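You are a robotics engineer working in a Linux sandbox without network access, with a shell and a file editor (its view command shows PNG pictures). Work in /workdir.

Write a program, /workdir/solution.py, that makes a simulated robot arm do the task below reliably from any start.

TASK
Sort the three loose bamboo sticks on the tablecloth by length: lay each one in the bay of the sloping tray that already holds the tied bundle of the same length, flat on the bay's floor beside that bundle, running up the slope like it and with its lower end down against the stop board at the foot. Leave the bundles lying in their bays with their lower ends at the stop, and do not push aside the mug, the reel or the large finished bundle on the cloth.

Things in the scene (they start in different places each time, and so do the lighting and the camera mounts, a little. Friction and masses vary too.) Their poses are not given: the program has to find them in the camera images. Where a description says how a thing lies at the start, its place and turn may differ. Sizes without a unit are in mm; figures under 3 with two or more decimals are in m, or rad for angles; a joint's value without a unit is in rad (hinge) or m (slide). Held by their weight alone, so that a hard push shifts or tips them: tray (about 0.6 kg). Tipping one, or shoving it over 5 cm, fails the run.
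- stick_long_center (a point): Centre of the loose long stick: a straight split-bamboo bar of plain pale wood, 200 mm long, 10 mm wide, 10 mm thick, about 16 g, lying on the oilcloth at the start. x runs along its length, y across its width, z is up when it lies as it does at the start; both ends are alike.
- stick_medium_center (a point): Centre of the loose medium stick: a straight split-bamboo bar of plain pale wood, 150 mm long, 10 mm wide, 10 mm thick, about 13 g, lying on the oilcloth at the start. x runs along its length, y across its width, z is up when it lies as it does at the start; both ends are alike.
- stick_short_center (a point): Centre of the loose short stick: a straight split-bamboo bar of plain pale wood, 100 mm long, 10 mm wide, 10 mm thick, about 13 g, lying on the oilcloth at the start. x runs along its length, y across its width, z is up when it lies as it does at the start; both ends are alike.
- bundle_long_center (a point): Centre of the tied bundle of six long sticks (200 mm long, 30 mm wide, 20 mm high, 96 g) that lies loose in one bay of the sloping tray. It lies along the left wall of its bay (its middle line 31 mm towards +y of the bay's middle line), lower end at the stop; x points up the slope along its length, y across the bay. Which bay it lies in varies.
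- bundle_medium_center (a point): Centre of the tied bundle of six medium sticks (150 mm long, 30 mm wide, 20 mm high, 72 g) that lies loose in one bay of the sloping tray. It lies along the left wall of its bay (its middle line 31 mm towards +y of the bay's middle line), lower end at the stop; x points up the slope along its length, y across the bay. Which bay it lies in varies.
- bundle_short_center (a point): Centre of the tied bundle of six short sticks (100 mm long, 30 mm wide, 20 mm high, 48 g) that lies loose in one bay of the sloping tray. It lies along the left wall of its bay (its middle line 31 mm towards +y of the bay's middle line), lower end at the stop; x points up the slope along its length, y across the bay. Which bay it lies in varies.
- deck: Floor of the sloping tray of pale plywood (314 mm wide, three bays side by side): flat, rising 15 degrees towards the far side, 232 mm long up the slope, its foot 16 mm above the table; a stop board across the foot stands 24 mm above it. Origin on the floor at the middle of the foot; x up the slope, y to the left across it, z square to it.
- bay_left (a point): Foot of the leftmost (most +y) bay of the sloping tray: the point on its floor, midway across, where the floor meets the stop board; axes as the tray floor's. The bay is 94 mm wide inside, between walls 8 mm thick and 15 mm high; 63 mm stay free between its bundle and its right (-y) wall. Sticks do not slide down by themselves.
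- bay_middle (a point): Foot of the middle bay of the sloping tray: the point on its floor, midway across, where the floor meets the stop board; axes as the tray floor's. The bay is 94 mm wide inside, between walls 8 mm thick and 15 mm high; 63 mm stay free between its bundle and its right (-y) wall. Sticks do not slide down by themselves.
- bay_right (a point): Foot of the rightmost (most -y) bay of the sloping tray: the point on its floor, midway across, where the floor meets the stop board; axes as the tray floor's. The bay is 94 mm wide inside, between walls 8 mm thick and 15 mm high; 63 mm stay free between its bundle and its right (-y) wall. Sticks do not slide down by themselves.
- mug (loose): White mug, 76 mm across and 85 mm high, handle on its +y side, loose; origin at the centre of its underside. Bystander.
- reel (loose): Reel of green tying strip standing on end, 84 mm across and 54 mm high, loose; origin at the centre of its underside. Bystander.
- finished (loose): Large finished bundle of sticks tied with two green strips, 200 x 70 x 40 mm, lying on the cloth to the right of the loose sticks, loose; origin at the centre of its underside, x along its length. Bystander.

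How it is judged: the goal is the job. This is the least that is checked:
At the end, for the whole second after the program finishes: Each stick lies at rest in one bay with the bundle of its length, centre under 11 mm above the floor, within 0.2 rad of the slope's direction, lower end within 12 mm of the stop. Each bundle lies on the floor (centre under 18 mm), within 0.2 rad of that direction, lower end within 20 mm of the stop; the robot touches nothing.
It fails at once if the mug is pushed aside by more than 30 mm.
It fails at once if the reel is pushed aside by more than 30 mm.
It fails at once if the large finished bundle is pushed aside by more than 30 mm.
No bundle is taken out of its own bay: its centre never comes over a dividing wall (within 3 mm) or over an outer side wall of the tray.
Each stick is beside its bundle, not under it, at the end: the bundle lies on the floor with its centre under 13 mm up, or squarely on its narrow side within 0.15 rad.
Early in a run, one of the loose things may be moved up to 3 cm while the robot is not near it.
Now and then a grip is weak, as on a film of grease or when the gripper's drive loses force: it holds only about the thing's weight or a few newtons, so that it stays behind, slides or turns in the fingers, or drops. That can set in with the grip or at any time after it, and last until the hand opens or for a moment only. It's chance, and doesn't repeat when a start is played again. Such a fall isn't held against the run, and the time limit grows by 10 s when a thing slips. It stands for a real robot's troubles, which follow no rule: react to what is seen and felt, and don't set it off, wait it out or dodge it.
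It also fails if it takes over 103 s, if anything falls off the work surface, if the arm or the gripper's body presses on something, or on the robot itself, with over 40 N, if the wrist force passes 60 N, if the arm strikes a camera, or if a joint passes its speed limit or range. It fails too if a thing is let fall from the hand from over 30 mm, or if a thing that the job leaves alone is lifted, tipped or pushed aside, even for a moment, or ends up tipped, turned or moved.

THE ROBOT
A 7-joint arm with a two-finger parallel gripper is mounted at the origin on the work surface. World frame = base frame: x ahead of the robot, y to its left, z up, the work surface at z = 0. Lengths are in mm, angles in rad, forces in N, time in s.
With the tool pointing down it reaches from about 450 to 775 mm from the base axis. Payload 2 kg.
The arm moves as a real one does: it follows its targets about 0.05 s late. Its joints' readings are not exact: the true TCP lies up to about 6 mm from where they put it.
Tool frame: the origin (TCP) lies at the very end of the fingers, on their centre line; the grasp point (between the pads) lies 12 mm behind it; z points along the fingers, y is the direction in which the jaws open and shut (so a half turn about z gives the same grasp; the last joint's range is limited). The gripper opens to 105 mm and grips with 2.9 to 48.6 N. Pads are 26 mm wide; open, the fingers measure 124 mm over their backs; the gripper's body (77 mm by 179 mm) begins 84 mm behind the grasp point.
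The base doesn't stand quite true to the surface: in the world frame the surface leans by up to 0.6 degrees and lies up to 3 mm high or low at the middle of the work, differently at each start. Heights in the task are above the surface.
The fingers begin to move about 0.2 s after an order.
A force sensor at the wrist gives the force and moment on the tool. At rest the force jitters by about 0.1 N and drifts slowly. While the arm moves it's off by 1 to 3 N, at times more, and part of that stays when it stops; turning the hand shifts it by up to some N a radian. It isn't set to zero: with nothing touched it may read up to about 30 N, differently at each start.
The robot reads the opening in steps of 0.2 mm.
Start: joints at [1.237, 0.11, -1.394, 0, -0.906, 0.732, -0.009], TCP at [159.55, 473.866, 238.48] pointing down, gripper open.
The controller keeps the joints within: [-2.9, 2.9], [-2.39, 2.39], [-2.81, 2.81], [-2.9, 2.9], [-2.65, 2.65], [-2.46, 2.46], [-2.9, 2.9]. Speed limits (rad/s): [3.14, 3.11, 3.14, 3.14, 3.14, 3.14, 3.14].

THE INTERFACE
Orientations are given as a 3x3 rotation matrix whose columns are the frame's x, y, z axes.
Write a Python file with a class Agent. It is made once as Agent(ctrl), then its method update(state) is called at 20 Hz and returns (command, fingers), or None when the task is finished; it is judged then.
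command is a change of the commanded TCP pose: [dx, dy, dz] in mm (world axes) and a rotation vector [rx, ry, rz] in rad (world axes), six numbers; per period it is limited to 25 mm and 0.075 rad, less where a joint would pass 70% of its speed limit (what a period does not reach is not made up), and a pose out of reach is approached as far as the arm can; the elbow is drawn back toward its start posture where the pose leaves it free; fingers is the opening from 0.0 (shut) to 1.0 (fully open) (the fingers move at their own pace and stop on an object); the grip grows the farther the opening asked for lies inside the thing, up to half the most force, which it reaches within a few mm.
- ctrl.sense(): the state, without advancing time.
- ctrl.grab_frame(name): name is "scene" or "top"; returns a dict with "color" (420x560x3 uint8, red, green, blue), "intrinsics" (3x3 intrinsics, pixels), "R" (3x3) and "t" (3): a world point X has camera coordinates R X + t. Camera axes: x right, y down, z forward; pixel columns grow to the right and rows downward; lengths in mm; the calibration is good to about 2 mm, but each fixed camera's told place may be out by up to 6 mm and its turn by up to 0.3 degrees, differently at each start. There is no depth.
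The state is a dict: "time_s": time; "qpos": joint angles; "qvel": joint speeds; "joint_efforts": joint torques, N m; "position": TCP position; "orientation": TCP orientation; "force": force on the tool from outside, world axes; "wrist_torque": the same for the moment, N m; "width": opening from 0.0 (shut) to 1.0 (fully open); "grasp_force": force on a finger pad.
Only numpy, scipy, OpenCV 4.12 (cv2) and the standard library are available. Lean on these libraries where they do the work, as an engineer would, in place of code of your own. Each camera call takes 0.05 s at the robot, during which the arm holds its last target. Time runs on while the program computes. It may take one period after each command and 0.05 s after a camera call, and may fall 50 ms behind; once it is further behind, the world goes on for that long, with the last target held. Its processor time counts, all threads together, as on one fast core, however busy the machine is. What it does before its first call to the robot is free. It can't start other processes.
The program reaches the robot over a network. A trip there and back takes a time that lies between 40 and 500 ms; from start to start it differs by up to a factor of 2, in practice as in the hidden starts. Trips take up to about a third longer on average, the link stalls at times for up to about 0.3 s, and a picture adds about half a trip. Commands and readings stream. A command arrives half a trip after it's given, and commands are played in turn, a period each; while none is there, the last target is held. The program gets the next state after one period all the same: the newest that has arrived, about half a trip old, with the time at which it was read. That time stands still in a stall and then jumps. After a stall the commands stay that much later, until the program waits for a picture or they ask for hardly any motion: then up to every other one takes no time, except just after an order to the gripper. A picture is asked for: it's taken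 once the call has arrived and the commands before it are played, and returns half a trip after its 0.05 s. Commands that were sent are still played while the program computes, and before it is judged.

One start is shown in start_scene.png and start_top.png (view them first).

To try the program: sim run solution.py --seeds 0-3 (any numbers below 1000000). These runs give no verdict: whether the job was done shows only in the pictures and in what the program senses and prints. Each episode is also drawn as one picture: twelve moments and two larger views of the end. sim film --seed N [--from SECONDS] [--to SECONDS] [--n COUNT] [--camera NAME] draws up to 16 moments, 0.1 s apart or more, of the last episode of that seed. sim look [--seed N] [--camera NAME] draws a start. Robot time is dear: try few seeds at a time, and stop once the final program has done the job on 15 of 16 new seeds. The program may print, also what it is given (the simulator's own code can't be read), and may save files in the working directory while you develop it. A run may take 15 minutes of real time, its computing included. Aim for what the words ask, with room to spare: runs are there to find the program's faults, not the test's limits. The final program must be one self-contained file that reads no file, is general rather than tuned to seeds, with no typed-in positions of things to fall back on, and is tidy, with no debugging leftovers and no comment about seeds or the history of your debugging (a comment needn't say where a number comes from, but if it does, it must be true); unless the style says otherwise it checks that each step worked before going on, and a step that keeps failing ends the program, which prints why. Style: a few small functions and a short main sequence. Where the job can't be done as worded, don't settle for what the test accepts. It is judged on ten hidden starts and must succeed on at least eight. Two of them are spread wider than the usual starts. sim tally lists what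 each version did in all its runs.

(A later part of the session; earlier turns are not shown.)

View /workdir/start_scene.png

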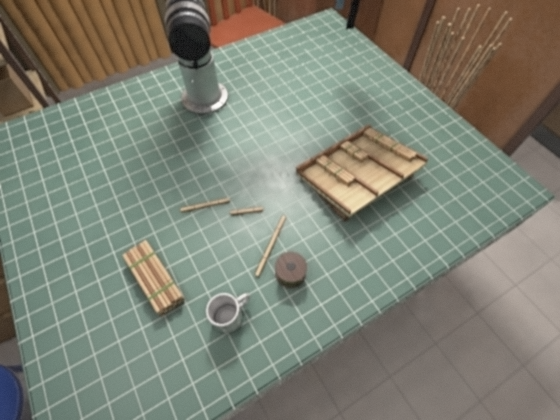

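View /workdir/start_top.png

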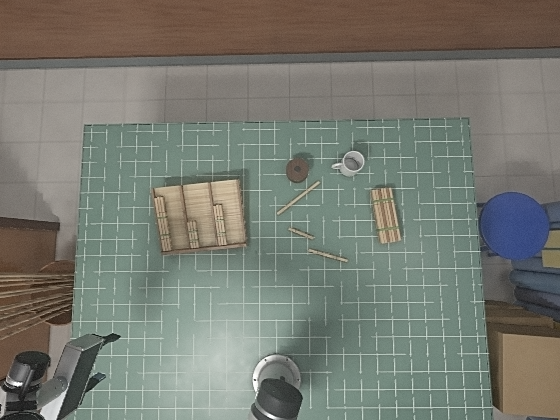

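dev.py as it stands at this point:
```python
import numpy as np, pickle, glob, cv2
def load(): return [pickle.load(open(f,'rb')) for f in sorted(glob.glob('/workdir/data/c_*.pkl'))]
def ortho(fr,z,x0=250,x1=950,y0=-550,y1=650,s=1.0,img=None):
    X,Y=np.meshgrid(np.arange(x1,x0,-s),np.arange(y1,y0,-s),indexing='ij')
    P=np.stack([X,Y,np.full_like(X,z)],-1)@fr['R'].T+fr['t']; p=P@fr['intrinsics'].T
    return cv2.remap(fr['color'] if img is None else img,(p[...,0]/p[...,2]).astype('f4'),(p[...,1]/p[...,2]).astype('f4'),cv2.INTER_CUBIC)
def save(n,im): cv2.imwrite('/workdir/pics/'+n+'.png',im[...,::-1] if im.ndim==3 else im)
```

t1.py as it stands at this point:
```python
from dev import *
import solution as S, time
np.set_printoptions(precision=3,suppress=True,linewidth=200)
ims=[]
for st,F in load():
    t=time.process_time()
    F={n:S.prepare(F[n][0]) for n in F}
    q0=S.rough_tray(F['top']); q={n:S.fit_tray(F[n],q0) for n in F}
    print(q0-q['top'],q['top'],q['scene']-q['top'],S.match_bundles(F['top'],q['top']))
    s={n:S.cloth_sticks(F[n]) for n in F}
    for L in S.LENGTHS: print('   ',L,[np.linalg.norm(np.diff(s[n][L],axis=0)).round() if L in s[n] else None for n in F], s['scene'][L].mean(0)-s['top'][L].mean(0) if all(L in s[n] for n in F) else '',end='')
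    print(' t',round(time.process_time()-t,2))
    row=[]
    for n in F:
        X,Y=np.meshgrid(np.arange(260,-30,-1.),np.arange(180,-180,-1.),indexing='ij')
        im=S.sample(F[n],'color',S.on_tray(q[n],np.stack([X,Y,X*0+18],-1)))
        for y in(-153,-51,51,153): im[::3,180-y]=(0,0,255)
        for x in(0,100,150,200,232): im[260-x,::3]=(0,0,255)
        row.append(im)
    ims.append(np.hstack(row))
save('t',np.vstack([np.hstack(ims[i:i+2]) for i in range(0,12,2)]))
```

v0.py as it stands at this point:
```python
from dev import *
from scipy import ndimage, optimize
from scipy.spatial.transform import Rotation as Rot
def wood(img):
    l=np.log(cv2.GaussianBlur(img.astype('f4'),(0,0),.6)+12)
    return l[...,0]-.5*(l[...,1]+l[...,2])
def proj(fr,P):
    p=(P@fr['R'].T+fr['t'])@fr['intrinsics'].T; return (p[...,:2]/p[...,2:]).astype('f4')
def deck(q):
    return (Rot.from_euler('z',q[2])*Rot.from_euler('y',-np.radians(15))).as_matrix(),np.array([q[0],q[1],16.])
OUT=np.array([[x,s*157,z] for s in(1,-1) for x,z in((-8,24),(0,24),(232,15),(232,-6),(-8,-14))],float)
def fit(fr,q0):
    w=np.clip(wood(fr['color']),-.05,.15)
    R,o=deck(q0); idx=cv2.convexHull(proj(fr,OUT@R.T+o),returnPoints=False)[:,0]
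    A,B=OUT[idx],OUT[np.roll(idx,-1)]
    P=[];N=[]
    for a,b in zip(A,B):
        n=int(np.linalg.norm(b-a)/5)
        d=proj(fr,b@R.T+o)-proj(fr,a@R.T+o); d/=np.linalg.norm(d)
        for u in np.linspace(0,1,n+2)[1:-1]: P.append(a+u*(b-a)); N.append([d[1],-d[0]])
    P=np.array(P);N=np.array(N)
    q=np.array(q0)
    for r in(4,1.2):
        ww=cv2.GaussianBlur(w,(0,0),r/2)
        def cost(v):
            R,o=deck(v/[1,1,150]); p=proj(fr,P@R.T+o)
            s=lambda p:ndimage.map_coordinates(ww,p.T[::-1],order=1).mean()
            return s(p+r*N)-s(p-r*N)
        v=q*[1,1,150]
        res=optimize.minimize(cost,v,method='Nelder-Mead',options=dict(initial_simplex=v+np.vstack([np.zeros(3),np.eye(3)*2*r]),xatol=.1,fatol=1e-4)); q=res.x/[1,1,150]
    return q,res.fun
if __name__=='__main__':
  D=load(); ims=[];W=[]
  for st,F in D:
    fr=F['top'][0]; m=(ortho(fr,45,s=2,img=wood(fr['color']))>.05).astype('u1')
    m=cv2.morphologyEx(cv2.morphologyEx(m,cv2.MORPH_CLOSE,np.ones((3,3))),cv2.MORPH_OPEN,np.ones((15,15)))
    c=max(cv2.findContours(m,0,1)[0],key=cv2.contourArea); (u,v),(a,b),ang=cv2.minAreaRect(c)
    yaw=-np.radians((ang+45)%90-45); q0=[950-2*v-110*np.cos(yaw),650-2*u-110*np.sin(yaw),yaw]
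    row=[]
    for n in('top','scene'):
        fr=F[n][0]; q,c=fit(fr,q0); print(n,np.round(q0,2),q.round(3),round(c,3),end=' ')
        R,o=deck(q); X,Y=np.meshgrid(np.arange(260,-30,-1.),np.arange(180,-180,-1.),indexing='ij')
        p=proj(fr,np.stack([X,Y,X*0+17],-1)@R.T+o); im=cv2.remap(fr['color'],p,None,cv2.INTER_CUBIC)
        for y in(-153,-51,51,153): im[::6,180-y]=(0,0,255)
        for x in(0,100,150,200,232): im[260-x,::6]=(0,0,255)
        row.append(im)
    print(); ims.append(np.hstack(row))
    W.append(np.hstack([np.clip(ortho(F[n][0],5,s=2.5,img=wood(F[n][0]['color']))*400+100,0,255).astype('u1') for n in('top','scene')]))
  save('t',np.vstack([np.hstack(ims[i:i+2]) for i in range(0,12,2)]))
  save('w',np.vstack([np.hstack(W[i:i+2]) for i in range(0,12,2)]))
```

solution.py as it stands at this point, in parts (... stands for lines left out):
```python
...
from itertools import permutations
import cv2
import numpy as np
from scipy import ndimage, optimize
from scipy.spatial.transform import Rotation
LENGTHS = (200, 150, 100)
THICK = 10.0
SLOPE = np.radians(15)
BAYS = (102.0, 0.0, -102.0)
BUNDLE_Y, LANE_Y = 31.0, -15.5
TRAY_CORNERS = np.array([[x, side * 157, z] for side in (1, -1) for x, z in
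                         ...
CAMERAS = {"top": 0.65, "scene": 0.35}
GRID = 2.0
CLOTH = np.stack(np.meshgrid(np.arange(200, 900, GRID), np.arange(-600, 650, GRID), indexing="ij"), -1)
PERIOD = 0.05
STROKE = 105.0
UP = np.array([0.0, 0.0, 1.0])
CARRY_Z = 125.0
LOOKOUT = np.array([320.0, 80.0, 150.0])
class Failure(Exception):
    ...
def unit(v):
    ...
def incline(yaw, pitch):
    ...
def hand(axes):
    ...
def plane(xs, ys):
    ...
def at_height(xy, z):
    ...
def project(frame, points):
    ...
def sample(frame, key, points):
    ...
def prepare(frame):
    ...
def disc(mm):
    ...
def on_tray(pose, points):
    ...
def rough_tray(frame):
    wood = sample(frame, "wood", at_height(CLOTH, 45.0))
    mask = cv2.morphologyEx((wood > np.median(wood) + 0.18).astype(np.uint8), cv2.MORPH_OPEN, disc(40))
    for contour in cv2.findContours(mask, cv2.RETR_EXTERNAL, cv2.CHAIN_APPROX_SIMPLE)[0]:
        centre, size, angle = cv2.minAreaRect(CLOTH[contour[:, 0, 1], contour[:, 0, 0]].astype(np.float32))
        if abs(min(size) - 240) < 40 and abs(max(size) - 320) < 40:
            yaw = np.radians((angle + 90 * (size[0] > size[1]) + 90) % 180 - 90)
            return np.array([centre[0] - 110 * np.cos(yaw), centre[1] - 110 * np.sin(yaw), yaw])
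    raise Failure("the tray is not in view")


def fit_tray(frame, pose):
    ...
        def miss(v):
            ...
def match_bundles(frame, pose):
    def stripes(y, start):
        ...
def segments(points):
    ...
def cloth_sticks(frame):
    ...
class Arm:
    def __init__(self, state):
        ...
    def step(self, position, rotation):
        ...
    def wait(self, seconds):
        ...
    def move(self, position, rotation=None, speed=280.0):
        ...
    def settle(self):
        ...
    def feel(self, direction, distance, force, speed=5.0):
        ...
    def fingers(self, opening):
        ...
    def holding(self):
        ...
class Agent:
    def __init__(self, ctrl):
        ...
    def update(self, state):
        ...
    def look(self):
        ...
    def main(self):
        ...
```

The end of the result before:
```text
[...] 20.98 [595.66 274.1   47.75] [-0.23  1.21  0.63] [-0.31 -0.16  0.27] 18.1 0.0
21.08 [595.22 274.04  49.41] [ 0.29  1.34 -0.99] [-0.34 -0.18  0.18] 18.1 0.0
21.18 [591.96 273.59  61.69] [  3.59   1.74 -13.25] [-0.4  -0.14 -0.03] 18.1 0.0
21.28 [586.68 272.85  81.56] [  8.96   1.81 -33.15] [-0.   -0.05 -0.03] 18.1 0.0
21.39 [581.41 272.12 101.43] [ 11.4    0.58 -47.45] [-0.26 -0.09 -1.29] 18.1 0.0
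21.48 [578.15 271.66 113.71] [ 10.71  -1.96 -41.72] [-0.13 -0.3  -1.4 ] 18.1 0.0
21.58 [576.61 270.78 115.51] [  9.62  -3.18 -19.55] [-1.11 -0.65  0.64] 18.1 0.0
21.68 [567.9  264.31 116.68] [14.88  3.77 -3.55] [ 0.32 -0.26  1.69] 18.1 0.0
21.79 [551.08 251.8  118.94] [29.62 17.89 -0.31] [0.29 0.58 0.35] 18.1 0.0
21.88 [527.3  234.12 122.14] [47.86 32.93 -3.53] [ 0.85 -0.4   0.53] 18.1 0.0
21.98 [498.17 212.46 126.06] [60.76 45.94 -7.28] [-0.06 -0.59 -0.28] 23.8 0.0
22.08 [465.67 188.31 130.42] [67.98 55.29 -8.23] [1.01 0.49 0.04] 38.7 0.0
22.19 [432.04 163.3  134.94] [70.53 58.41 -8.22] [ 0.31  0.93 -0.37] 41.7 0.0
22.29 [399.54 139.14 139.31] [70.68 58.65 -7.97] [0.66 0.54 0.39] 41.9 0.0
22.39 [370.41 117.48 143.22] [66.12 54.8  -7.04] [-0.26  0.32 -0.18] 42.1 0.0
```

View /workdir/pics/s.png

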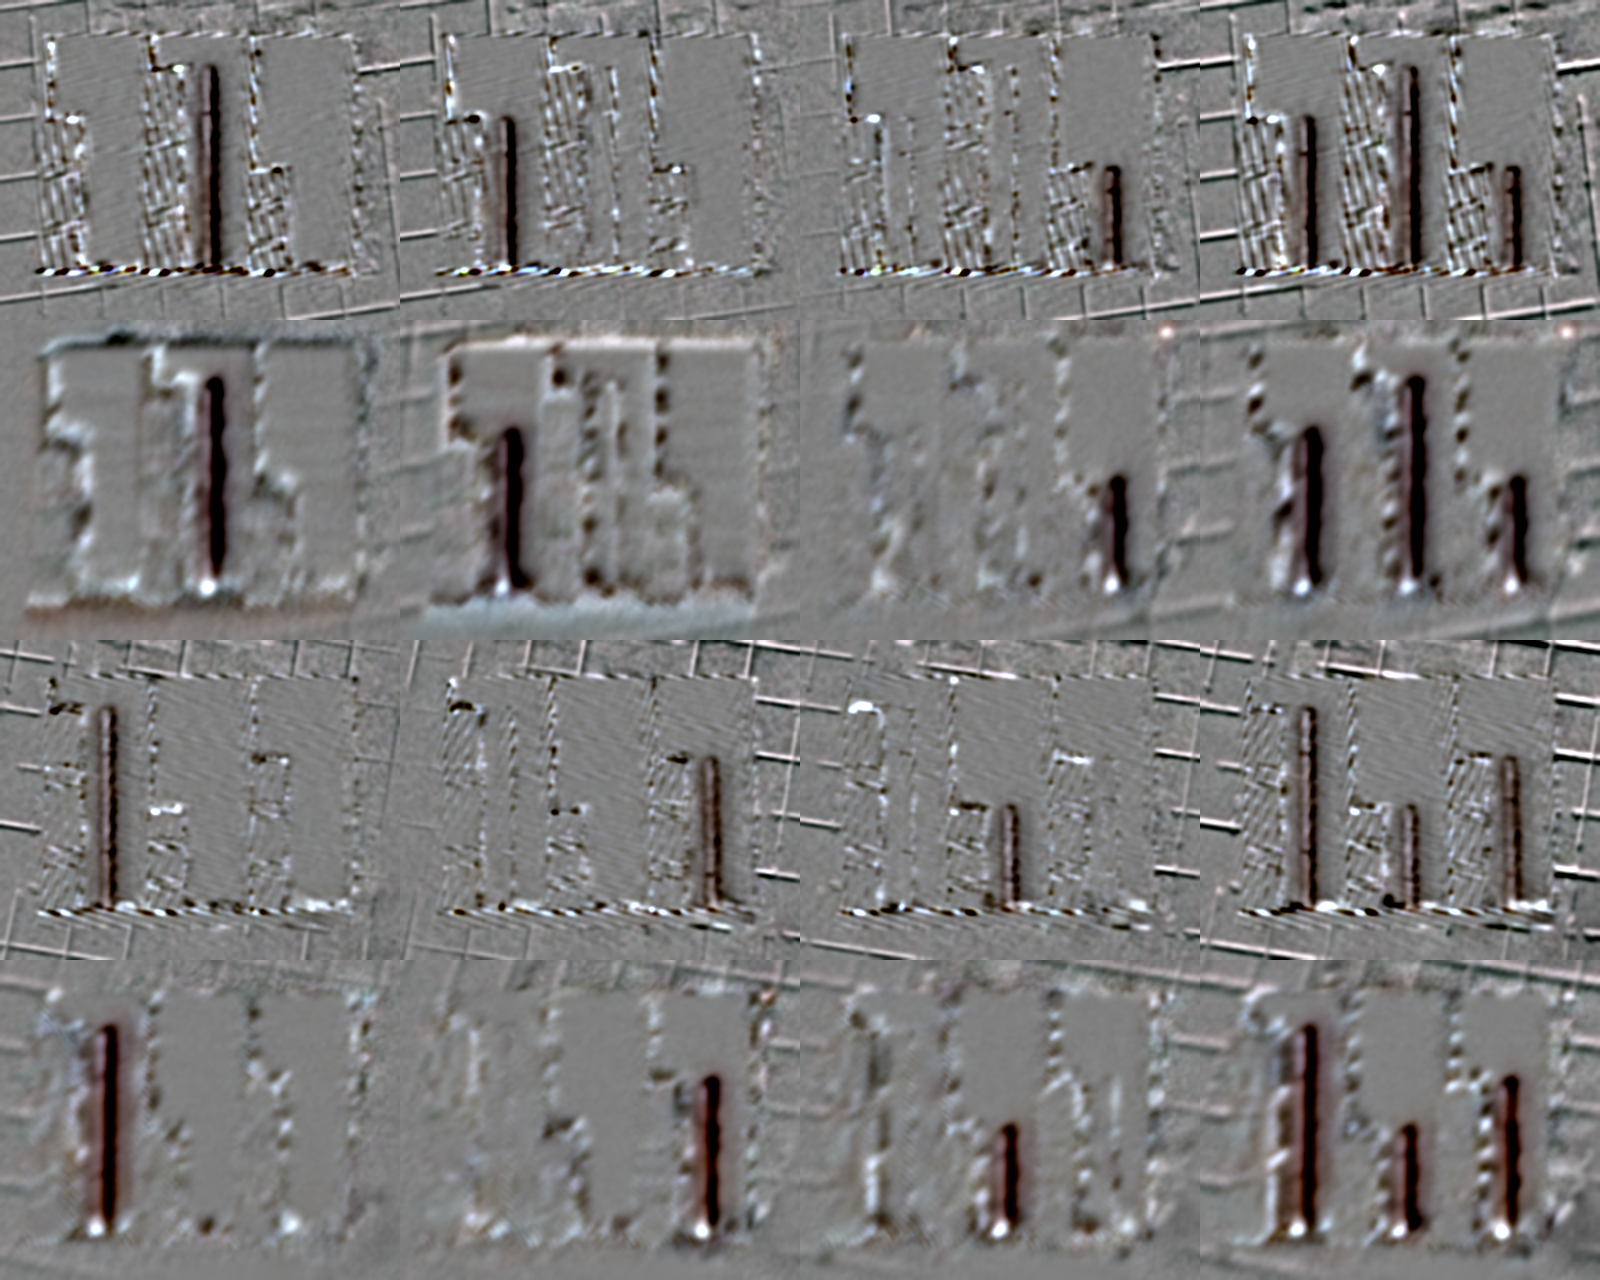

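```bash
cd /workdir; cat > solution.py <<'E'
"""Lay three bamboo sticks in the tray bays that hold the bundles of the same length.

The cameras say where things are to within several millimetres; the heights of the cloth and
of the tray's floor, and the place of the stop board, are then found by touch. After every
attempt the scene is surveyed afresh, so a stick that slipped is fetched from wherever it lies.
Lengths are in mm, angles in rad, forces in N. A stick is a 2x3 array: the ends of its axis.
"""
from collections import Counter, namedtuple
from itertools import permutations

import cv2
import numpy as np
from scipy import ndimage, optimize
from scipy.spatial.transform import Rotation

# Sticks and tray. Tray coordinates: x up the slope from the stop, y to the left, z off the floor.
LENGTHS = (200, 150, 100)
THICK = 10.0
SLOPE = np.radians(15)
FOOT_Z, DECK_LENGTH, HALF_WIDTH = 16.0, 232.0, 157.0
BAYS = (102.0, 0.0, -102.0)
BUNDLE_Y, LANE_Y = 31.0, -15.5      # from a bay's middle to its bundle and to the free lane beside it
TRAY_CORNERS = np.array([[x, side * HALF_WIDTH, z] for side in (1, -1) for x, z in
                         ((-10, 24), (0, 24), (DECK_LENGTH, 15), (DECK_LENGTH, -6), (-10, -14))])

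# Robot.
PERIOD = 0.05
STROKE, FINGER = 105.0, 9.5         # widest opening, thickness of a fingertip
CARRY_Z = 125.0                     # clears the mug and the top of the tray
LOOKOUT = np.array([240.0, 320.0, 170.0])   # here the arm hides nothing from either camera
SHOW_X, SHOW_Z = 320.0, 135.0       # here both cameras see the far end of a held stick
ATTEMPTS = 5                        # per stick
UP = np.array([0.0, 0.0, 1.0])

# Maps of the work area share this grid of world x, y.
CELL = 2.0
GRID = np.stack(np.meshgrid(np.arange(140, 900, CELL), np.arange(-600, 650, CELL), indexing="ij"), -1)

View = namedtuple("View", "top scene tray")     # two frames and the tray's (x, y, yaw)
Grasp = namedtuple("Grasp", "point axes opening margin overhang hover depth")


class Retry(Exception):
    """A step did not work; look again and have another go."""


class Failure(Exception):
    """The job cannot go on."""


# ---------------------------------------------------------------- geometry

def unit(v):
    return v / np.linalg.norm(v)


def mesh(xs, ys, z=0.0):
    return np.stack(np.broadcast_arrays(np.asarray(xs)[:, None], np.asarray(ys)[None], z), -1)


def grid_at(z):
    return mesh(GRID[:, 0, 0], GRID[0, :, 1], z)


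def lookup(chart, points):
    """Values of a map on GRID under the given world points."""
    return ndimage.map_coordinates(chart, np.moveaxis((points[..., :2] - GRID[0, 0]) / CELL, -1, 0), order=1)


def sloping(yaw):
    return Rotation.from_euler("ZY", [yaw, -SLOPE]).as_matrix()


def from_tray(tray, points):
    return np.asarray(points) @ sloping(tray[2]).T + [tray[0], tray[1], FOOT_Z]


def to_tray(tray, points):
    return (points - [tray[0], tray[1], FOOT_Z]) @ sloping(tray[2])


def footprint(stick, width):
    """Mask on GRID of a band along a stick."""
    a, b = np.round((stick[:, 1::-1] - GRID[0, 0, ::-1]) / CELL).astype(int).tolist()
    return cv2.line(np.zeros(GRID.shape[:2], np.uint8), a, b, 1, int(width / CELL)) > 0


def tray_relief(tray, bays):
    """Height map of the tray with its walls and bundles; zero on the cloth."""
    yaw = tray[2]
    ahead, y = np.moveaxis((GRID - tray[:2]) @ [[np.cos(yaw), -np.sin(yaw)], [np.sin(yaw), np.cos(yaw)]], -1, 0)
    x = ahead / np.cos(SLOPE)
    height = np.full(x.shape, 15.0)
    for length, bay in bays.items():
        height[np.abs(y - bay) < 47] = 0
        height[(np.abs(y - bay - BUNDLE_Y) < 16) & (x < length)] = 20
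    height[x < -3] = 24
    inside = (np.abs(y) < HALF_WIDTH) & (x > -16) & (x < DECK_LENGTH)
    return inside * (FOOT_Z + x * np.sin(SLOPE) + height / np.cos(SLOPE))


def resting(relief, length, x, y, yaw):
    """The stick centred over x, y, let down on the relief as low as it goes."""
    heading = np.array([np.cos(yaw), np.sin(yaw)])
    along = np.linspace(-0.47, 0.47, 48) * length
    slopes = np.linspace(-0.8, 0.8, 81)
    lifts = (lookup(relief, [x, y] + along[:, None] * heading) - slopes[:, None] * along).max(1)
    best = lifts.argmin()
    return [x, y, lifts[best] + THICK / 2] + np.outer([-length / 2, length / 2], unit(np.r_[heading, slopes[best]]))


# ---------------------------------------------------------------- vision

def prepare(frame):
    """Add log colours and 'wood', a map of warm colour that shadows barely affect."""
    log = np.log(frame["color"].astype(np.float32) + 12)
    frame = dict(frame, log=log, wood=cv2.GaussianBlur(log[..., 0] - log[..., 1:].mean(2), (0, 0), 0.6))
    frame["wood"] -= np.median(sample(frame, "wood", grid_at(0.0)[::8, ::8]))
    return frame


def project(frame, points):
    p = (points @ frame["R"].T + frame["t"]) @ frame["intrinsics"].T
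    return (p[..., :2] / p[..., 2:]).astype(np.float32)


def sample(frame, layer, points):
    return cv2.remap(frame[layer], project(frame, points), None, cv2.INTER_LINEAR, borderMode=cv2.BORDER_REPLICATE)


def disc(diameter):
    return cv2.getStructuringElement(cv2.MORPH_ELLIPSE, (int(diameter / CELL) | 1,) * 2)


def rough_tray(top):
    """The tray's pose from the wooden blob of its size."""
    blobs = cv2.morphologyEx((sample(top, "wood", grid_at(45.0)) > 0.18).astype(np.uint8), cv2.MORPH_OPEN, disc(40))
    for outline in cv2.findContours(blobs, cv2.RETR_EXTERNAL, cv2.CHAIN_APPROX_SIMPLE)[0]:
        centre, size, angle = cv2.minAreaRect(GRID[outline[:, 0, 1], outline[:, 0, 0]].astype(np.float32))
        if abs(min(size) - 240) < 40 and abs(max(size) - 320) < 40:
            yaw = np.radians((angle + 90 * (size[0] > size[1]) + 90) % 180 - 90)
            return np.array([centre[0] - 110 * np.cos(yaw), centre[1] - 110 * np.sin(yaw), yaw])
    raise Failure("the tray is not in view")


def find_tray(top):
    """Fit the tray's outline to the edge between wood and cloth, allowing for colour bleed."""
    tray = rough_tray(top)
    hull = TRAY_CORNERS[cv2.convexHull(project(top, from_tray(tray, TRAY_CORNERS)), returnPoints=False)[:, 0]]
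    points, normals = [], []
    for a, b in zip(hull, np.roll(hull, -1, 0)):
        along = unit(project(top, from_tray(tray, b)) - project(top, from_tray(tray, a)))
        inner = np.linspace(a, b, int(np.linalg.norm(b - a) / 6) + 2)[1:-1]
        points += list(inner)
        normals += [(along[1], -along[0])] * len(inner)
    points, normals = np.array(points), np.array(normals)
    for reach in (8, 4, 3):
        start = project(top, from_tray(tray, points))
        rays = start[:, None] + np.linspace(-reach, reach, 33)[:, None] * normals[:, None]
        profile = ndimage.map_coordinates(top["wood"], rays.T[::-1], order=1).T
        level = (np.median(profile[:, 0]) + profile[:, -4:].mean(1, keepdims=True)) / 2
        edge = ((profile > level).mean(1) * 2 - 1) * reach

        def miss(v):
            return ((project(top, from_tray(v, points)) - start) * normals).sum(1) + v[3] - edge

        tray = optimize.least_squares(miss, [*tray, 0], lambda v: optimize.approx_fprime(v, miss, [0.3, 0.3, 0.003, 0.1]),
                                      loss="cauchy", f_scale=0.5, x_scale="jac").x[:3]
    return tray


def camera_gap(top, scene, tray):
    """How far off the scene camera puts the tray from where the top camera does."""
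    deck = from_tray(tray, mesh(np.arange(-30.0, 260), np.arange(-190.0, 190), 12.0))
    template = sample(top, "wood", deck)[40:-50, 30:-45]
    match = cv2.matchTemplate(sample(scene, "wood", deck), template, cv2.TM_CCOEFF_NORMED)
    i, j = np.unravel_index(match.argmax(), match.shape)
    return sloping(tray[2]) @ [i - 40, j - 30, 0]


def match_bundles(view):
    """Each length's bay, told by how far up the slope the bundles' lengthwise stripes run."""
    def stripes(bay, start):
        patch = mesh(np.arange(start, start + 38, CELL), bay + np.arange(12, 38, CELL), 20.0)
        return np.abs(np.diff(sample(view.top, "log", from_tray(view.tray, patch)).mean(2), 2, axis=1)).mean()

    energy = np.array([[stripes(bay, start) for start in (108, 158)] for bay in BAYS])
    order = max(permutations(range(3)), key=lambda o: energy[o[0]].sum() + energy[o[1], 0])
    return {length: BAYS[bay] for length, bay in zip(LENGTHS, order)}


def straight_runs(points):
    """Split a cloud of cells into straight bars; yields their ends."""
    angles = np.radians(np.arange(0, 180, 2.0))
    normals = np.stack([np.cos(angles), np.sin(angles)])
    while len(points) > 80:
        across = points @ normals
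        bins = np.round((across - across.min()) / CELL).astype(int)
        votes = np.stack([np.bincount(b, minlength=bins.max() + 1) for b in bins.T]).astype(float)
        k, j = np.unravel_index(ndimage.gaussian_filter1d(votes, 2, mode="constant").argmax(), votes.shape)
        near = np.flatnonzero(np.abs(bins[:, k] - j) * CELL <= 12)
        along = points[near] @ [-normals[1, k], normals[0, k]]
        run = max(np.split(near[along.argsort()], np.flatnonzero(np.diff(np.sort(along)) > 26) + 1), key=len)
        centre = points[run].mean(0)
        axis = np.linalg.svd(points[run] - centre, full_matrices=False)[2][0]
        along = (points[run] - centre) @ axis
        if len(run) * CELL ** 2 > 6 * np.ptp(along):
            yield centre + np.outer([along.min(), along.max()], axis)
        points = np.delete(points, run, 0)


def bars_on_cloth(top):
    """Thin wooden bars lying on the cloth, and a mask of the bulky things there."""
    wood = cv2.GaussianBlur(sample(top, "wood", grid_at(7.0)), (0, 0), 1)
    broad = cv2.morphologyEx(wood, cv2.MORPH_OPEN, disc(40))
    thin = (wood - broad > 0.075) & (cv2.dilate(broad, disc(10)) < 0.2)
    bars = [np.c_[ends, [THICK / 2] * 2]
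            for cells in ndimage.value_indices(ndimage.label(thin)[0], ignore_value=0).values()
            for ends in straight_runs(GRID[cells])]
    glare = cv2.morphologyEx(broad, cv2.MORPH_OPEN, np.ones((65, 65), np.uint8))
    return bars, broad - glare > 0.07


def with_change(frame, old, tray, old_tray):
    """Add 'change': 0 to 1 where there is wood that looks unlike the old frame, the tray's shift aside."""
    def excess(before):
        before = cv2.GaussianBlur(before, (0, 0), 0.7)
        high, low = (before + cv2.dilate(before, None)) / 2, (before + cv2.erode(before, None)) / 2
        return np.maximum(now - high, low - now).max(2)

    now = cv2.GaussianBlur(frame["log"], (0, 0), 0.7)
    quad = mesh([0, DECK_LENGTH], [-HALF_WIDTH, HALF_WIDTH], 10.0).reshape(4, 3)
    shift = cv2.getPerspectiveTransform(project(old, from_tray(old_tray, quad)), project(frame, from_tray(tray, quad)))
    change = np.minimum(excess(old["log"]), excess(cv2.warpPerspective(old["log"], shift, now.shape[1::-1])))
    return dict(frame, change=cv2.GaussianBlur(np.clip(change / 0.06, 0, 1) * (frame["wood"] > 0.1), (0, 0), 0.8))


def likeliest_bar(evidence, length):
    """The x, y, yaw of the bar of this length that covers the most evidence."""
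    coarse = np.float32(evidence[::2, ::2])
    half = int(length / CELL / 4)
    found = []
    for yaw in np.radians(np.arange(-90, 90, 4)):
        dx, dy = round(half * np.cos(yaw)), round(half * np.sin(yaw))
        kernel = cv2.line(np.zeros((2 * half + 1,) * 2, np.float32), (half - dy, half - dx), (half + dy, half + dx), 1)
        _, score, _, (j, i) = cv2.minMaxLoc(cv2.filter2D(coarse, -1, kernel / kernel.sum()))
        found.append((score, *GRID[2 * i, 2 * j], yaw))
    return np.array(max(found)[1:])


def fit_stick(frames, relief, length, guess):
    """Fit a resting stick to the change seen by both cameras; returns it and the share of it seen."""
    def seen(v):
        line = np.linspace(*resting(relief, length, v[0], v[1], v[2] / length), 50)[None] + 3 * UP
        return np.mean([sample(frame, "change", line).mean() for frame in frames])

    start = guess * [1, 1, length]
    fit = optimize.minimize(lambda v: -seen(v), start, method="Nelder-Mead", options=dict(
        initial_simplex=start + 6 * np.vstack([np.zeros(3), np.eye(3)]), xatol=0.3, fatol=1e-3))
    return resting(relief, length, fit.x[0], fit.x[1], fit.x[2] / length), -fit.fun


def tip_window(position, overhang):
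    """Points in the plane of a stick held up for show at this TCP position, around its far end."""
    return position + mesh(np.arange(18.0, overhang + 30), np.arange(-30.0, 31), 5.0) @ sloping(0).T


def find_tip(frame, position, overhang):
    """How far ahead and to the left of the TCP the held stick's far end appears."""
    wood = cv2.GaussianBlur(sample(frame, "wood", tip_window(position, overhang)), (0, 0), 1.5)
    ridge = wood - cv2.morphologyEx(wood, cv2.MORPH_OPEN, np.ones((1, 35), np.uint8))
    if ridge.max() < 0.07:
        return None
    labels = ndimage.label(ridge > ridge.max() / 2)[0]
    rows, columns = np.nonzero(labels == labels.flat[ridge.argmax()])
    return np.array([rows.max() + 18.0, columns[rows > rows.max() - 15].mean() - 30])


def has_moved(stick, before, now):
    """Whether bare cloth now shows where the stick was seen before."""
    axis = unit(stick[1] - stick[0])
    band = np.linspace(*stick, 60)[:, None] + np.arange(-12, 13)[:, None] * np.cross(UP, axis)
    was = sample(before, "wood", band) > 0.15
    return (was & (sample(now, "wood", band) < 0.05)).sum() > 0.04 * was.sum()


# ---------------------------------------------------------------- what lies where

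class World:
    """The latest survey, in the top camera's coordinates."""

    def __init__(self, view):
        self.first = view
        self.bays = match_bundles(view)
        self.sticks, self.laid = {}, set()

    def survey(self, view):
        self.view = view
        self.relief = tray_relief(view.tray, self.bays)
        bars, self.bulky = bars_on_cloth(view.top)
        found = {}
        for length in set(LENGTHS) - self.laid:
            fits = [bar for bar in bars if abs(np.linalg.norm(bar[1] - bar[0]) - length) < 15]
            if fits:
                found[length] = min(fits, key=lambda bar: np.linalg.norm((bar - self.sticks.get(length, 0)).mean(0)))
        for length in sorted(set(LENGTHS) - set(found), key=lambda n: n not in self.laid):
            found[length] = self.find_moved(length, found.values())
        self.sticks = found
        self.laid = {length for length in LENGTHS if self.in_place(length)}

    def find_moved(self, length, others):
        """Find a stick that is in the tray or against something by what has changed since the start."""
        frames = [with_change(new, old, self.view.tray, self.first.tray) for new, old in zip(self.view[:2], self.first)]
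        if length in self.laid:
            guess = np.r_[self.sticks[length].mean(0)[:2], self.view.tray[2]]
        else:
            evidence = sum(sample(frame, "change", grid_at(self.relief + 8)) for frame in frames)
            for other in others:
                evidence[footprint(other, 24)] = 0
            guess = likeliest_bar(evidence, length)
        stick, seen = fit_stick(frames, self.relief, length, guess)
        print("  moved", length, round(seen, 2), (to_tray(self.view.tray, stick) - [0, self.bays[length] + LANE_Y, 0]).round(1).tolist())
        if seen < 0.25:
            raise Failure(f"the {length} mm stick is nowhere to be seen")
        return stick

    def in_place(self, length):
        low, high = sorted(to_tray(self.view.tray, self.sticks[length]) - [0, self.bays[length] + LANE_Y, 0], key=lambda p: p[0])
        return abs(low[0]) < 8 and abs(high[1] - low[1]) < 0.13 * length and max(abs(low[1]), abs(high[1])) < 30

    def obstacles(self, length):
        """Height map of everything but this stick."""
        chart = np.where(self.bulky & (self.relief == 0) & ~cv2.dilate(np.uint8(self.relief > 0), disc(60)).astype(bool),
                         60.0, self.relief)
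        for other in set(LENGTHS) - {length}:
            chart = chart + THICK * footprint(self.sticks[other], THICK)
        return chart

    def plan_grasp(self, length):
        """A grasp near the stick's middle with as much room as possible on both sides of each finger."""
        stick, chart = self.sticks[length], self.obstacles(length)
        centre, axis = stick.mean(0), unit(stick[1] - stick[0])
        axis = axis * np.sign(axis[0] or 1)
        side = unit(np.cross(sloping(self.view.tray[2])[:, 2] if lookup(self.relief, centre[None])[0] > 0 else UP, axis))
        axes = np.c_[axis, side, np.cross(axis, side)]
        across = np.arange(4.0, 47)
        options = []
        for offset in np.linspace(-1, 1, 9) * (length / 2 - 38):
            point = centre + axes @ [offset, 0, -THICK / 2]
            sides = [point + mesh(np.arange(-19.0, 20, CELL), sign * across) @ axes.T for sign in (1, -1)]
            rise = np.array([(lookup(chart, points) - points[..., 2]).max(0) for points in sides])
            free = np.where(rise > 4, across, across[-1]).min(1)
            left, right = np.clip((free - THICK / 2 - FINGER) / 2, 2, None)
            bridging = rise[:, 6:20].max() < -6
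            options.append(Grasp(point + side * (left - right) / 2, axes, THICK + left + right, min(left, right),
                                 length / 2 - offset, np.clip(rise[:, :int(max(left, right)) + 18].max(), 0, 25),
                                 3 if bridging else 12))
        return max(options, key=lambda g: min(g.margin, 11) - 0.08 * abs(g.overhang - length / 2))

    def place_to_show(self, grasp, goal):
        """The spot on the way to the goal where the held stick's far end has bare cloth behind it."""
        def cost(spot):
            window = tip_window(spot, grasp.overhang)[::3, ::3]
            clutter = sum((sample(frame, "wood", window) > 0.12).sum() for frame in self.view[:2])
            return np.linalg.norm(spot - grasp.point) + np.linalg.norm(spot - goal) + 20 * clutter

        return min((np.array([SHOW_X, y, SHOW_Z]) for y in range(-240, 200, 20)), key=cost)


# ---------------------------------------------------------------- motion

class Arm:
    """Motions as generators that yield one (command, fingers) a period."""

    def __init__(self, state):
        self.state = state
        self.position, self.rotation = state["position"], state["orientation"]     # as commanded
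        self.opening = STROKE

    def step(self, position, rotation):
        command = np.r_[position - self.position, Rotation.from_matrix(rotation @ self.rotation.T).as_rotvec()]
        self.position, self.rotation = position, rotation
        yield command, self.opening / STROKE

    def wait(self, seconds):
        for _ in range(round(seconds / PERIOD)):
            yield from self.step(self.position, self.rotation)

    def move(self, position, axes=None, speed=290.0):
        """Ease along a straight line; the fingers end up pointing against the z of the given axes."""
        start, first = self.position, self.rotation
        turn = Rotation.from_matrix((first if axes is None else axes * [-1, 1, -1]) @ first.T).as_rotvec()
        swing = np.arctan2(position[1], position[0]) - np.arctan2(start[1], start[0])
        distance = np.linalg.norm(position - start)
        seconds = max(distance / speed, np.linalg.norm(turn) / 0.9, abs(swing) / 0.9, abs(turn[2] - swing) / 1.1,
                      np.sqrt(distance / 300), PERIOD)
        for u in (1 - np.cos(np.linspace(0, np.pi, int(np.ceil(seconds / PERIOD)) + 1)[1:])) / 2:
            yield from self.step(start + u * (position - start), Rotation.from_rotvec(u * turn).as_matrix() @ first)

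    def reach(self, position, axes):
        """Move, wait until the arm is there, and make up for any motion that the controller cut short."""
        for _ in range(3):
            yield from self.move(position, axes)
            for _ in range(round(1.2 / PERIOD)):
                yield from self.wait(PERIOD)
                askew = Rotation.from_matrix(self.state["orientation"] @ self.rotation.T).magnitude()
                if (np.linalg.norm(self.state["position"] - position) < 3 and askew < 0.015
                        and np.abs(self.state["qvel"]).max() < 0.04):
                    return
            print("  resync", self.state["position"] - position, askew)
            self.position, self.rotation = self.state["position"], self.state["orientation"]
        raise Retry(f"the arm cannot get to {position.round()}")

    def feel(self, direction, distance, force, speed=5.0):
        """Creep until something pushes back with this force. Returns where, or None after the distance."""
        forces = []
        for _ in range(3):
            yield from self.wait(PERIOD)
            forces.append(self.state["force"])
        rest, start = np.mean(forces, 0), self.position
        for _ in range(int((distance / speed + 3) / PERIOD)):
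            lead = (self.position - self.state["position"]) @ direction
            if (rest - self.state["force"]) @ direction > force:
                return self.position - lead * direction
            if (self.state["position"] - start) @ direction > distance:
                break
            # The target never gets far ahead of the arm, so a stalled link cannot build up a hard push.
            yield from self.step(self.position + direction * speed * PERIOD * (lead < 2.6), self.rotation)
        return None

    def fingers(self, opening):
        """Open or shut the fingers and wait until they have done so or have met something."""
        self.opening = opening
        yield from self.wait(0.4)
        for _ in range(round(1.5 / PERIOD)):
            if abs(self.state["width"] * STROKE - opening) < 2 or (opening == 0 and self.state["grasp_force"] > 15):
                return
            yield from self.wait(PERIOD)

    def check_grip(self, when):
        if not 0.7 * THICK < self.state["width"] * STROKE < 1.6 * THICK:
            raise Retry(f"no stick in the hand {when}")


# ---------------------------------------------------------------- the job

class Agent:
    def __init__(self, ctrl):
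        self.ctrl = ctrl
        self.arm = Arm(ctrl.sense())
        self.world = None
        self.gap = None         # from the top camera's coordinates to the scene camera's
        self.offset = None      # from the top camera's coordinates to the arm's, in x and y
        self.cloth_z = None     # the arm's reading with the fingertips on the cloth
        self.steps = self.sort_sticks()

    def update(self, state):
        self.arm.state = state
        try:
            return next(self.steps, None)
        except Failure as reason:
            print("Giving up:", reason)
            return None

    def sort_sticks(self):
        attempts = Counter()
        yield from self.survey()
        while todo := set(LENGTHS) - self.world.laid:
            grasps = {length: self.world.plan_grasp(length) for length in todo}
            length = max(todo, key=lambda n: (grasps[n].margin > 3, attempts[n] > 0, min(grasps[n].margin, 11), n))
            attempts[length] += 1
            if attempts[length] > ATTEMPTS:
                raise Failure(f"the {length} mm stick is not in its place after {ATTEMPTS} attempts")
            try:
                yield from self.pick(length, grasps[length])
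                overhang = yield from self.inspect(length, grasps[length])
                yield from self.lay(length, overhang)
            except Retry as reason:
                print(f"The {length} mm stick: {reason}")
            yield from self.withdraw()
            yield from self.survey()
        print("All three sticks lie beside their bundles.")

    def picture(self, name):
        frame = self.ctrl.grab_frame(name)
        if name == "scene" and self.gap is not None:
            frame = dict(frame, t=frame["t"] + frame["R"] @ self.gap)
        return prepare(frame)

    def survey(self):
        self.arm.opening = 40
        yield from self.arm.move(LOOKOUT, sloping(0.3))
        top = self.picture("top")
        tray = find_tray(top)
        if self.gap is None:
            self.gap = camera_gap(top, self.picture("scene"), tray)
            self.offset = 0.35 * self.gap * [1, 1, 0]       # the top camera is the more trustworthy
        view = View(top, self.picture("scene"), tray)
        self.world = self.world or World(view)
        self.world.survey(view)
        print("  survey", round(self.arm.state["time_s"], 1), tray.round(2), self.gap.round(), self.offset.round(1))

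    def pick(self, length, grasp):
        arm, stick = self.arm, self.world.sticks[length]
        normal, on_cloth = grasp.axes[:, 2], stick[:, 2].max() < THICK
        point = grasp.point + self.offset + (self.cloth_z or 0) * UP
        doubt = 10 if self.cloth_z is None else 0
        hover, above = grasp.hover + 7 + doubt, max(CARRY_Z - point[2], 60)
        arm.opening = grasp.opening
        yield from arm.move(point + above * normal, grasp.axes)
        if on_cloth and has_moved(stick, self.world.view.scene, self.picture("scene")):
            raise Retry("it has moved")
        yield from arm.reach(point + hover * normal, grasp.axes)
        touch = yield from arm.feel(-normal, hover + grasp.depth + doubt / 2, 2.5)
        if touch is not None:
            yield from arm.move(touch + 1.5 * normal)
            if on_cloth and abs((touch - point) @ normal) < 6 + doubt:
                self.cloth_z = touch[2]
        yield from arm.fingers(0)
        print("  pick", length, round(arm.state["time_s"], 1), grasp.point.round(), "touch", None if touch is None else round((touch - point) @ normal, 1),
              np.round(grasp[2:], 1), round(arm.state["width"] * STROKE, 1), round(arm.state["grasp_force"], 1))
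        arm.check_grip("after closing")
        yield from arm.move(point + above * normal)
        arm.check_grip("after lifting")

    def inspect(self, length, grasp):
        """Show the stick to both cameras; returns how far its far end is ahead of the TCP."""
        arm = self.arm
        spot = self.world.place_to_show(grasp, from_tray(self.world.view.tray, [length / 2, self.world.bays[length], 0]))
        yield from arm.reach(spot, sloping(0))
        arm.check_grip("on the way")
        tips = [find_tip(self.picture(name), arm.state["position"] - self.cloth_z * UP, grasp.overhang) for name in ("top", "scene")]
        print("  tips", spot, tips, grasp.overhang)
        yield from arm.wait(PERIOD)
        arm.check_grip("on the way")
        if (any(tip is None for tip in tips) or np.linalg.norm(tips[0] - tips[1]) > 25
                or abs(tips[0][0] - grasp.overhang) > 25):
            yield from self.put_down()
            raise Retry("it has turned or slid in the fingers")
        self.offset[1] = -tips[0][1]
        return tips[0][0]

    def put_down(self):
        """Set the stick on the cloth, holding it lightly so that it can turn flat."""
        arm = self.arm
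        arm.opening = THICK - 0.8
        yield from arm.move(np.r_[arm.position[:2], self.cloth_z + 14], np.eye(3), speed=70)
        touch = yield from arm.feel(-UP, 20, 2.5)
        if touch is not None:
            yield from arm.move(touch + UP)

    def lay(self, length, overhang):
        """Touch the floor short of the stop, skim down the slope to the stop, and set the stick down."""
        arm, tray = self.arm, self.world.view.tray
        axes = sloping(tray[2])
        slope, normal = axes[:, 0], axes[:, 2]
        home = from_tray(tray, [length - overhang, self.world.bays[length] + LANE_Y, 2]) + [0, self.offset[1], self.cloth_z]
        start = home + 12 * slope
        yield from arm.move(start + 75 * normal, axes)
        arm.check_grip("over the tray")
        yield from arm.reach(start + 9 * normal, axes)
        floor = yield from arm.feel(-normal, 18, 4)
        arm.check_grip("at the floor")
        if floor is None:
            floor = arm.position
        yield from arm.move(floor + 3.5 * normal)
        yield from arm.wait(0.5)
        stop = yield from arm.feel(-slope, 20, 0.9, speed=4.5)
        print("  lay", round(arm.state["time_s"], 1), "floor", round((floor - home) @ normal, 1), "stop", None if stop is None else round((stop - home) @ slope, 1))
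        yield from arm.move((arm.position if stop is None else stop) - 3 * normal)
        yield from arm.wait(0.15)

    def withdraw(self):
        """Let go without knocking the neighbours and rise clear of everything."""
        arm = self.arm
        if arm.opening < THICK:
            yield from arm.fingers(THICK + 8)
        if arm.position[2] < CARRY_Z:
            yield from arm.move(arm.position - arm.rotation[:, 2] * (CARRY_Z - arm.position[2]))
E
cat > t1.py <<'E'
from dev import *
import solution as S, time
np.set_printoptions(precision=1,suppress=True,linewidth=200)
ims=[]
for st,F in load():
    t=time.process_time()
    top,sc=[S.prepare(F[n][0]) for n in F]
    q=S.find_tray(top); g=S.camera_gap(top,sc,q)
    v=S.View(top,sc,q); w=S.World(v); w.survey(v)
    bs=S.bars_on_cloth(sc)[0]
    gs=[min((b.mean(0)-s.mean(0) for b in bs),key=np.linalg.norm)[:2] for s in w.sticks.values()]
    G={L:w.plan_grasp(L) for L in S.LENGTHS}
    print(g,np.median(gs,0),list(w.bays.values()),[round(np.linalg.norm(b[1]-b[0])) for b in S.bars_on_cloth(top)[0]],[np.array(G[L][2:6]) for L in G],w.place_to_show(G[200],S.from_tray(q,[100,w.bays[200],0]))[1],round(time.process_time()-t,2))
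    im=S.sample(top,'color',S.grid_at(7.)); o=w.obstacles(200); im[...,2]=np.where(o>0,255,im[...,2]); ims.append(im[::-1,::-1])
save('t',np.vstack([np.hstack(ims[i:i+3]) for i in range(0,12,3)]))
E
python3 t1.py; sim tally
```

View /workdir/pics/t.png

```text
[ 12.8 -15.4   2.8] [ 7.  -9.1] [102.0, -102.0, 0.0] [155, 198, 99, 63, 62] [array([ 41.5,  15.8, 100. ,   0. ]), array([41.5, 15.8, 75. ,  0. ]), array([35.5,  9.8, 62. , 10. ])] 40.0 0.99
[-2.6  2.4 -0.8] [-5.7  3.7] [0.0, -102.0, 102.0] [104, 155, 207] [array([ 41.5,  15.8, 100. ,   0. ]), array([37. , 11.2, 75. ,  0. ]), array([41.5, 15.8, 50. ,  0. ])] -100.0 0.62
[-12.    4.8  -3.4] [-13.2  -1.1] [0.0, 102.0, -102.0] [151, 103, 200] [array([ 41.5,  15.8, 100. ,   0. ]), array([41.5, 15.8, 75. ,  0. ]), array([41.5, 15.8, 50. ,  0. ])] -20.0 0.57
[ 8.7 -1.8  2.3] [2.9 3.9] [-102.0, 0.0, 102.0] [156, 202, 102] [array([ 41.5,  15.8, 100. ,   0. ]), array([41.5, 15.8, 75. ,  0. ]), array([41.5, 15.8, 50. ,  0. ])] 0.0 0.57
[-2.5  3.4 -0.8] [-1.9  0.4] [102.0, -102.0, 0.0] [148, 102, 200] [array([ 39. ,  13.2, 100. ,   0. ]), array([41.5, 15.8, 75. ,  0. ]), array([41.5, 15.8, 50. ,  0. ])] 40.0 0.57
[-0.2 -3.   0. ] [ 3.6 -3.3] [0.0, 102.0, -102.0] [150, 200, 102, 70] [array([ 41.5,  15.8, 100. ,   0. ]), array([41.5, 15.8, 75. ,  0. ]), array([41.5, 15.8, 50. ,  0. ])] -20.0 0.61
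[4.9 2.8 1.3] [2.6 4.8] [0.0, -102.0, 102.0] [100, 149, 196, 64, 57, 33] [array([ 41.5,  15.8, 100. ,   0. ]), array([40. , 14.2, 75. ,  0. ]), array([41.5, 15.8, 50. ,  0. ])] 40.0 0.59
[3.2 3.8 0.8] [-2.6  4.1] [-102.0, 0.0, 102.0] [156, 103, 203, 67] [array([ 41.5,  15.8, 100. ,   0. ]), array([38.5, 12.8, 75. ,  0. ]), array([41.5, 15.8, 50. ,  0. ])] -80.0 0.55
[14.2 -7.8  3.6] [8. 1.] [0.0, -102.0, 102.0] [152, 202, 99] [array([ 41.5,  15.8, 100. ,   0. ]), array([41.5, 15.8, 75. ,  0. ]), array([41.5, 15.8, 50. ,  0. ])] -120.0 0.59
[-8.8  1.3 -2.3] [-9.6  0.9] [102.0, 0.0, -102.0] [200, 152, 102] [array([ 41.5,  15.8, 100. ,   0. ]), array([41.5, 15.8, 75. ,  0. ]), array([41.5, 15.8, 50. ,  0. ])] 0.0 0.53
[ 9.7 -7.4  2.8] [ 4.  -2.8] [-102.0, 102.0, 0.0] [149, 101, 200, 65, 28] [array([ 41.5,  15.8, 100. ,   0. ]), array([41.5, 15.8, 75. ,  0. ]), array([41.5, 15.8, 50. ,  0. ])] -100.0 0.38
[4.3 3.6 1. ] [2.8 4.6] [0.0, -102.0, 102.0] [153, 101, 200, 70, 70, 21] [array([ 41.5,  15.8, 100. ,   0. ]), array([41.5, 15.8, 75. ,  0. ]), array([41.5, 15.8, 50. ,  0. ])] 40.0 0.47
version 1, cap.py: 12 runs, on seeds 0-11; peak wrist force 0 N, highest fall 0 mm, largest shift of a thing to be left alone 0 mm
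version 2, probe.py: 1 runs, on seeds 0; peak wrist force 16 N, highest fall 0 mm, largest shift of a thing to be left alone 0 mm
version 3, devrun.py: 2 runs, on seeds 0-1; peak wrist force 17 N, highest fall 0 mm, largest shift of a thing to be left alone 0 mm
The program as it stands hasn't run.
```

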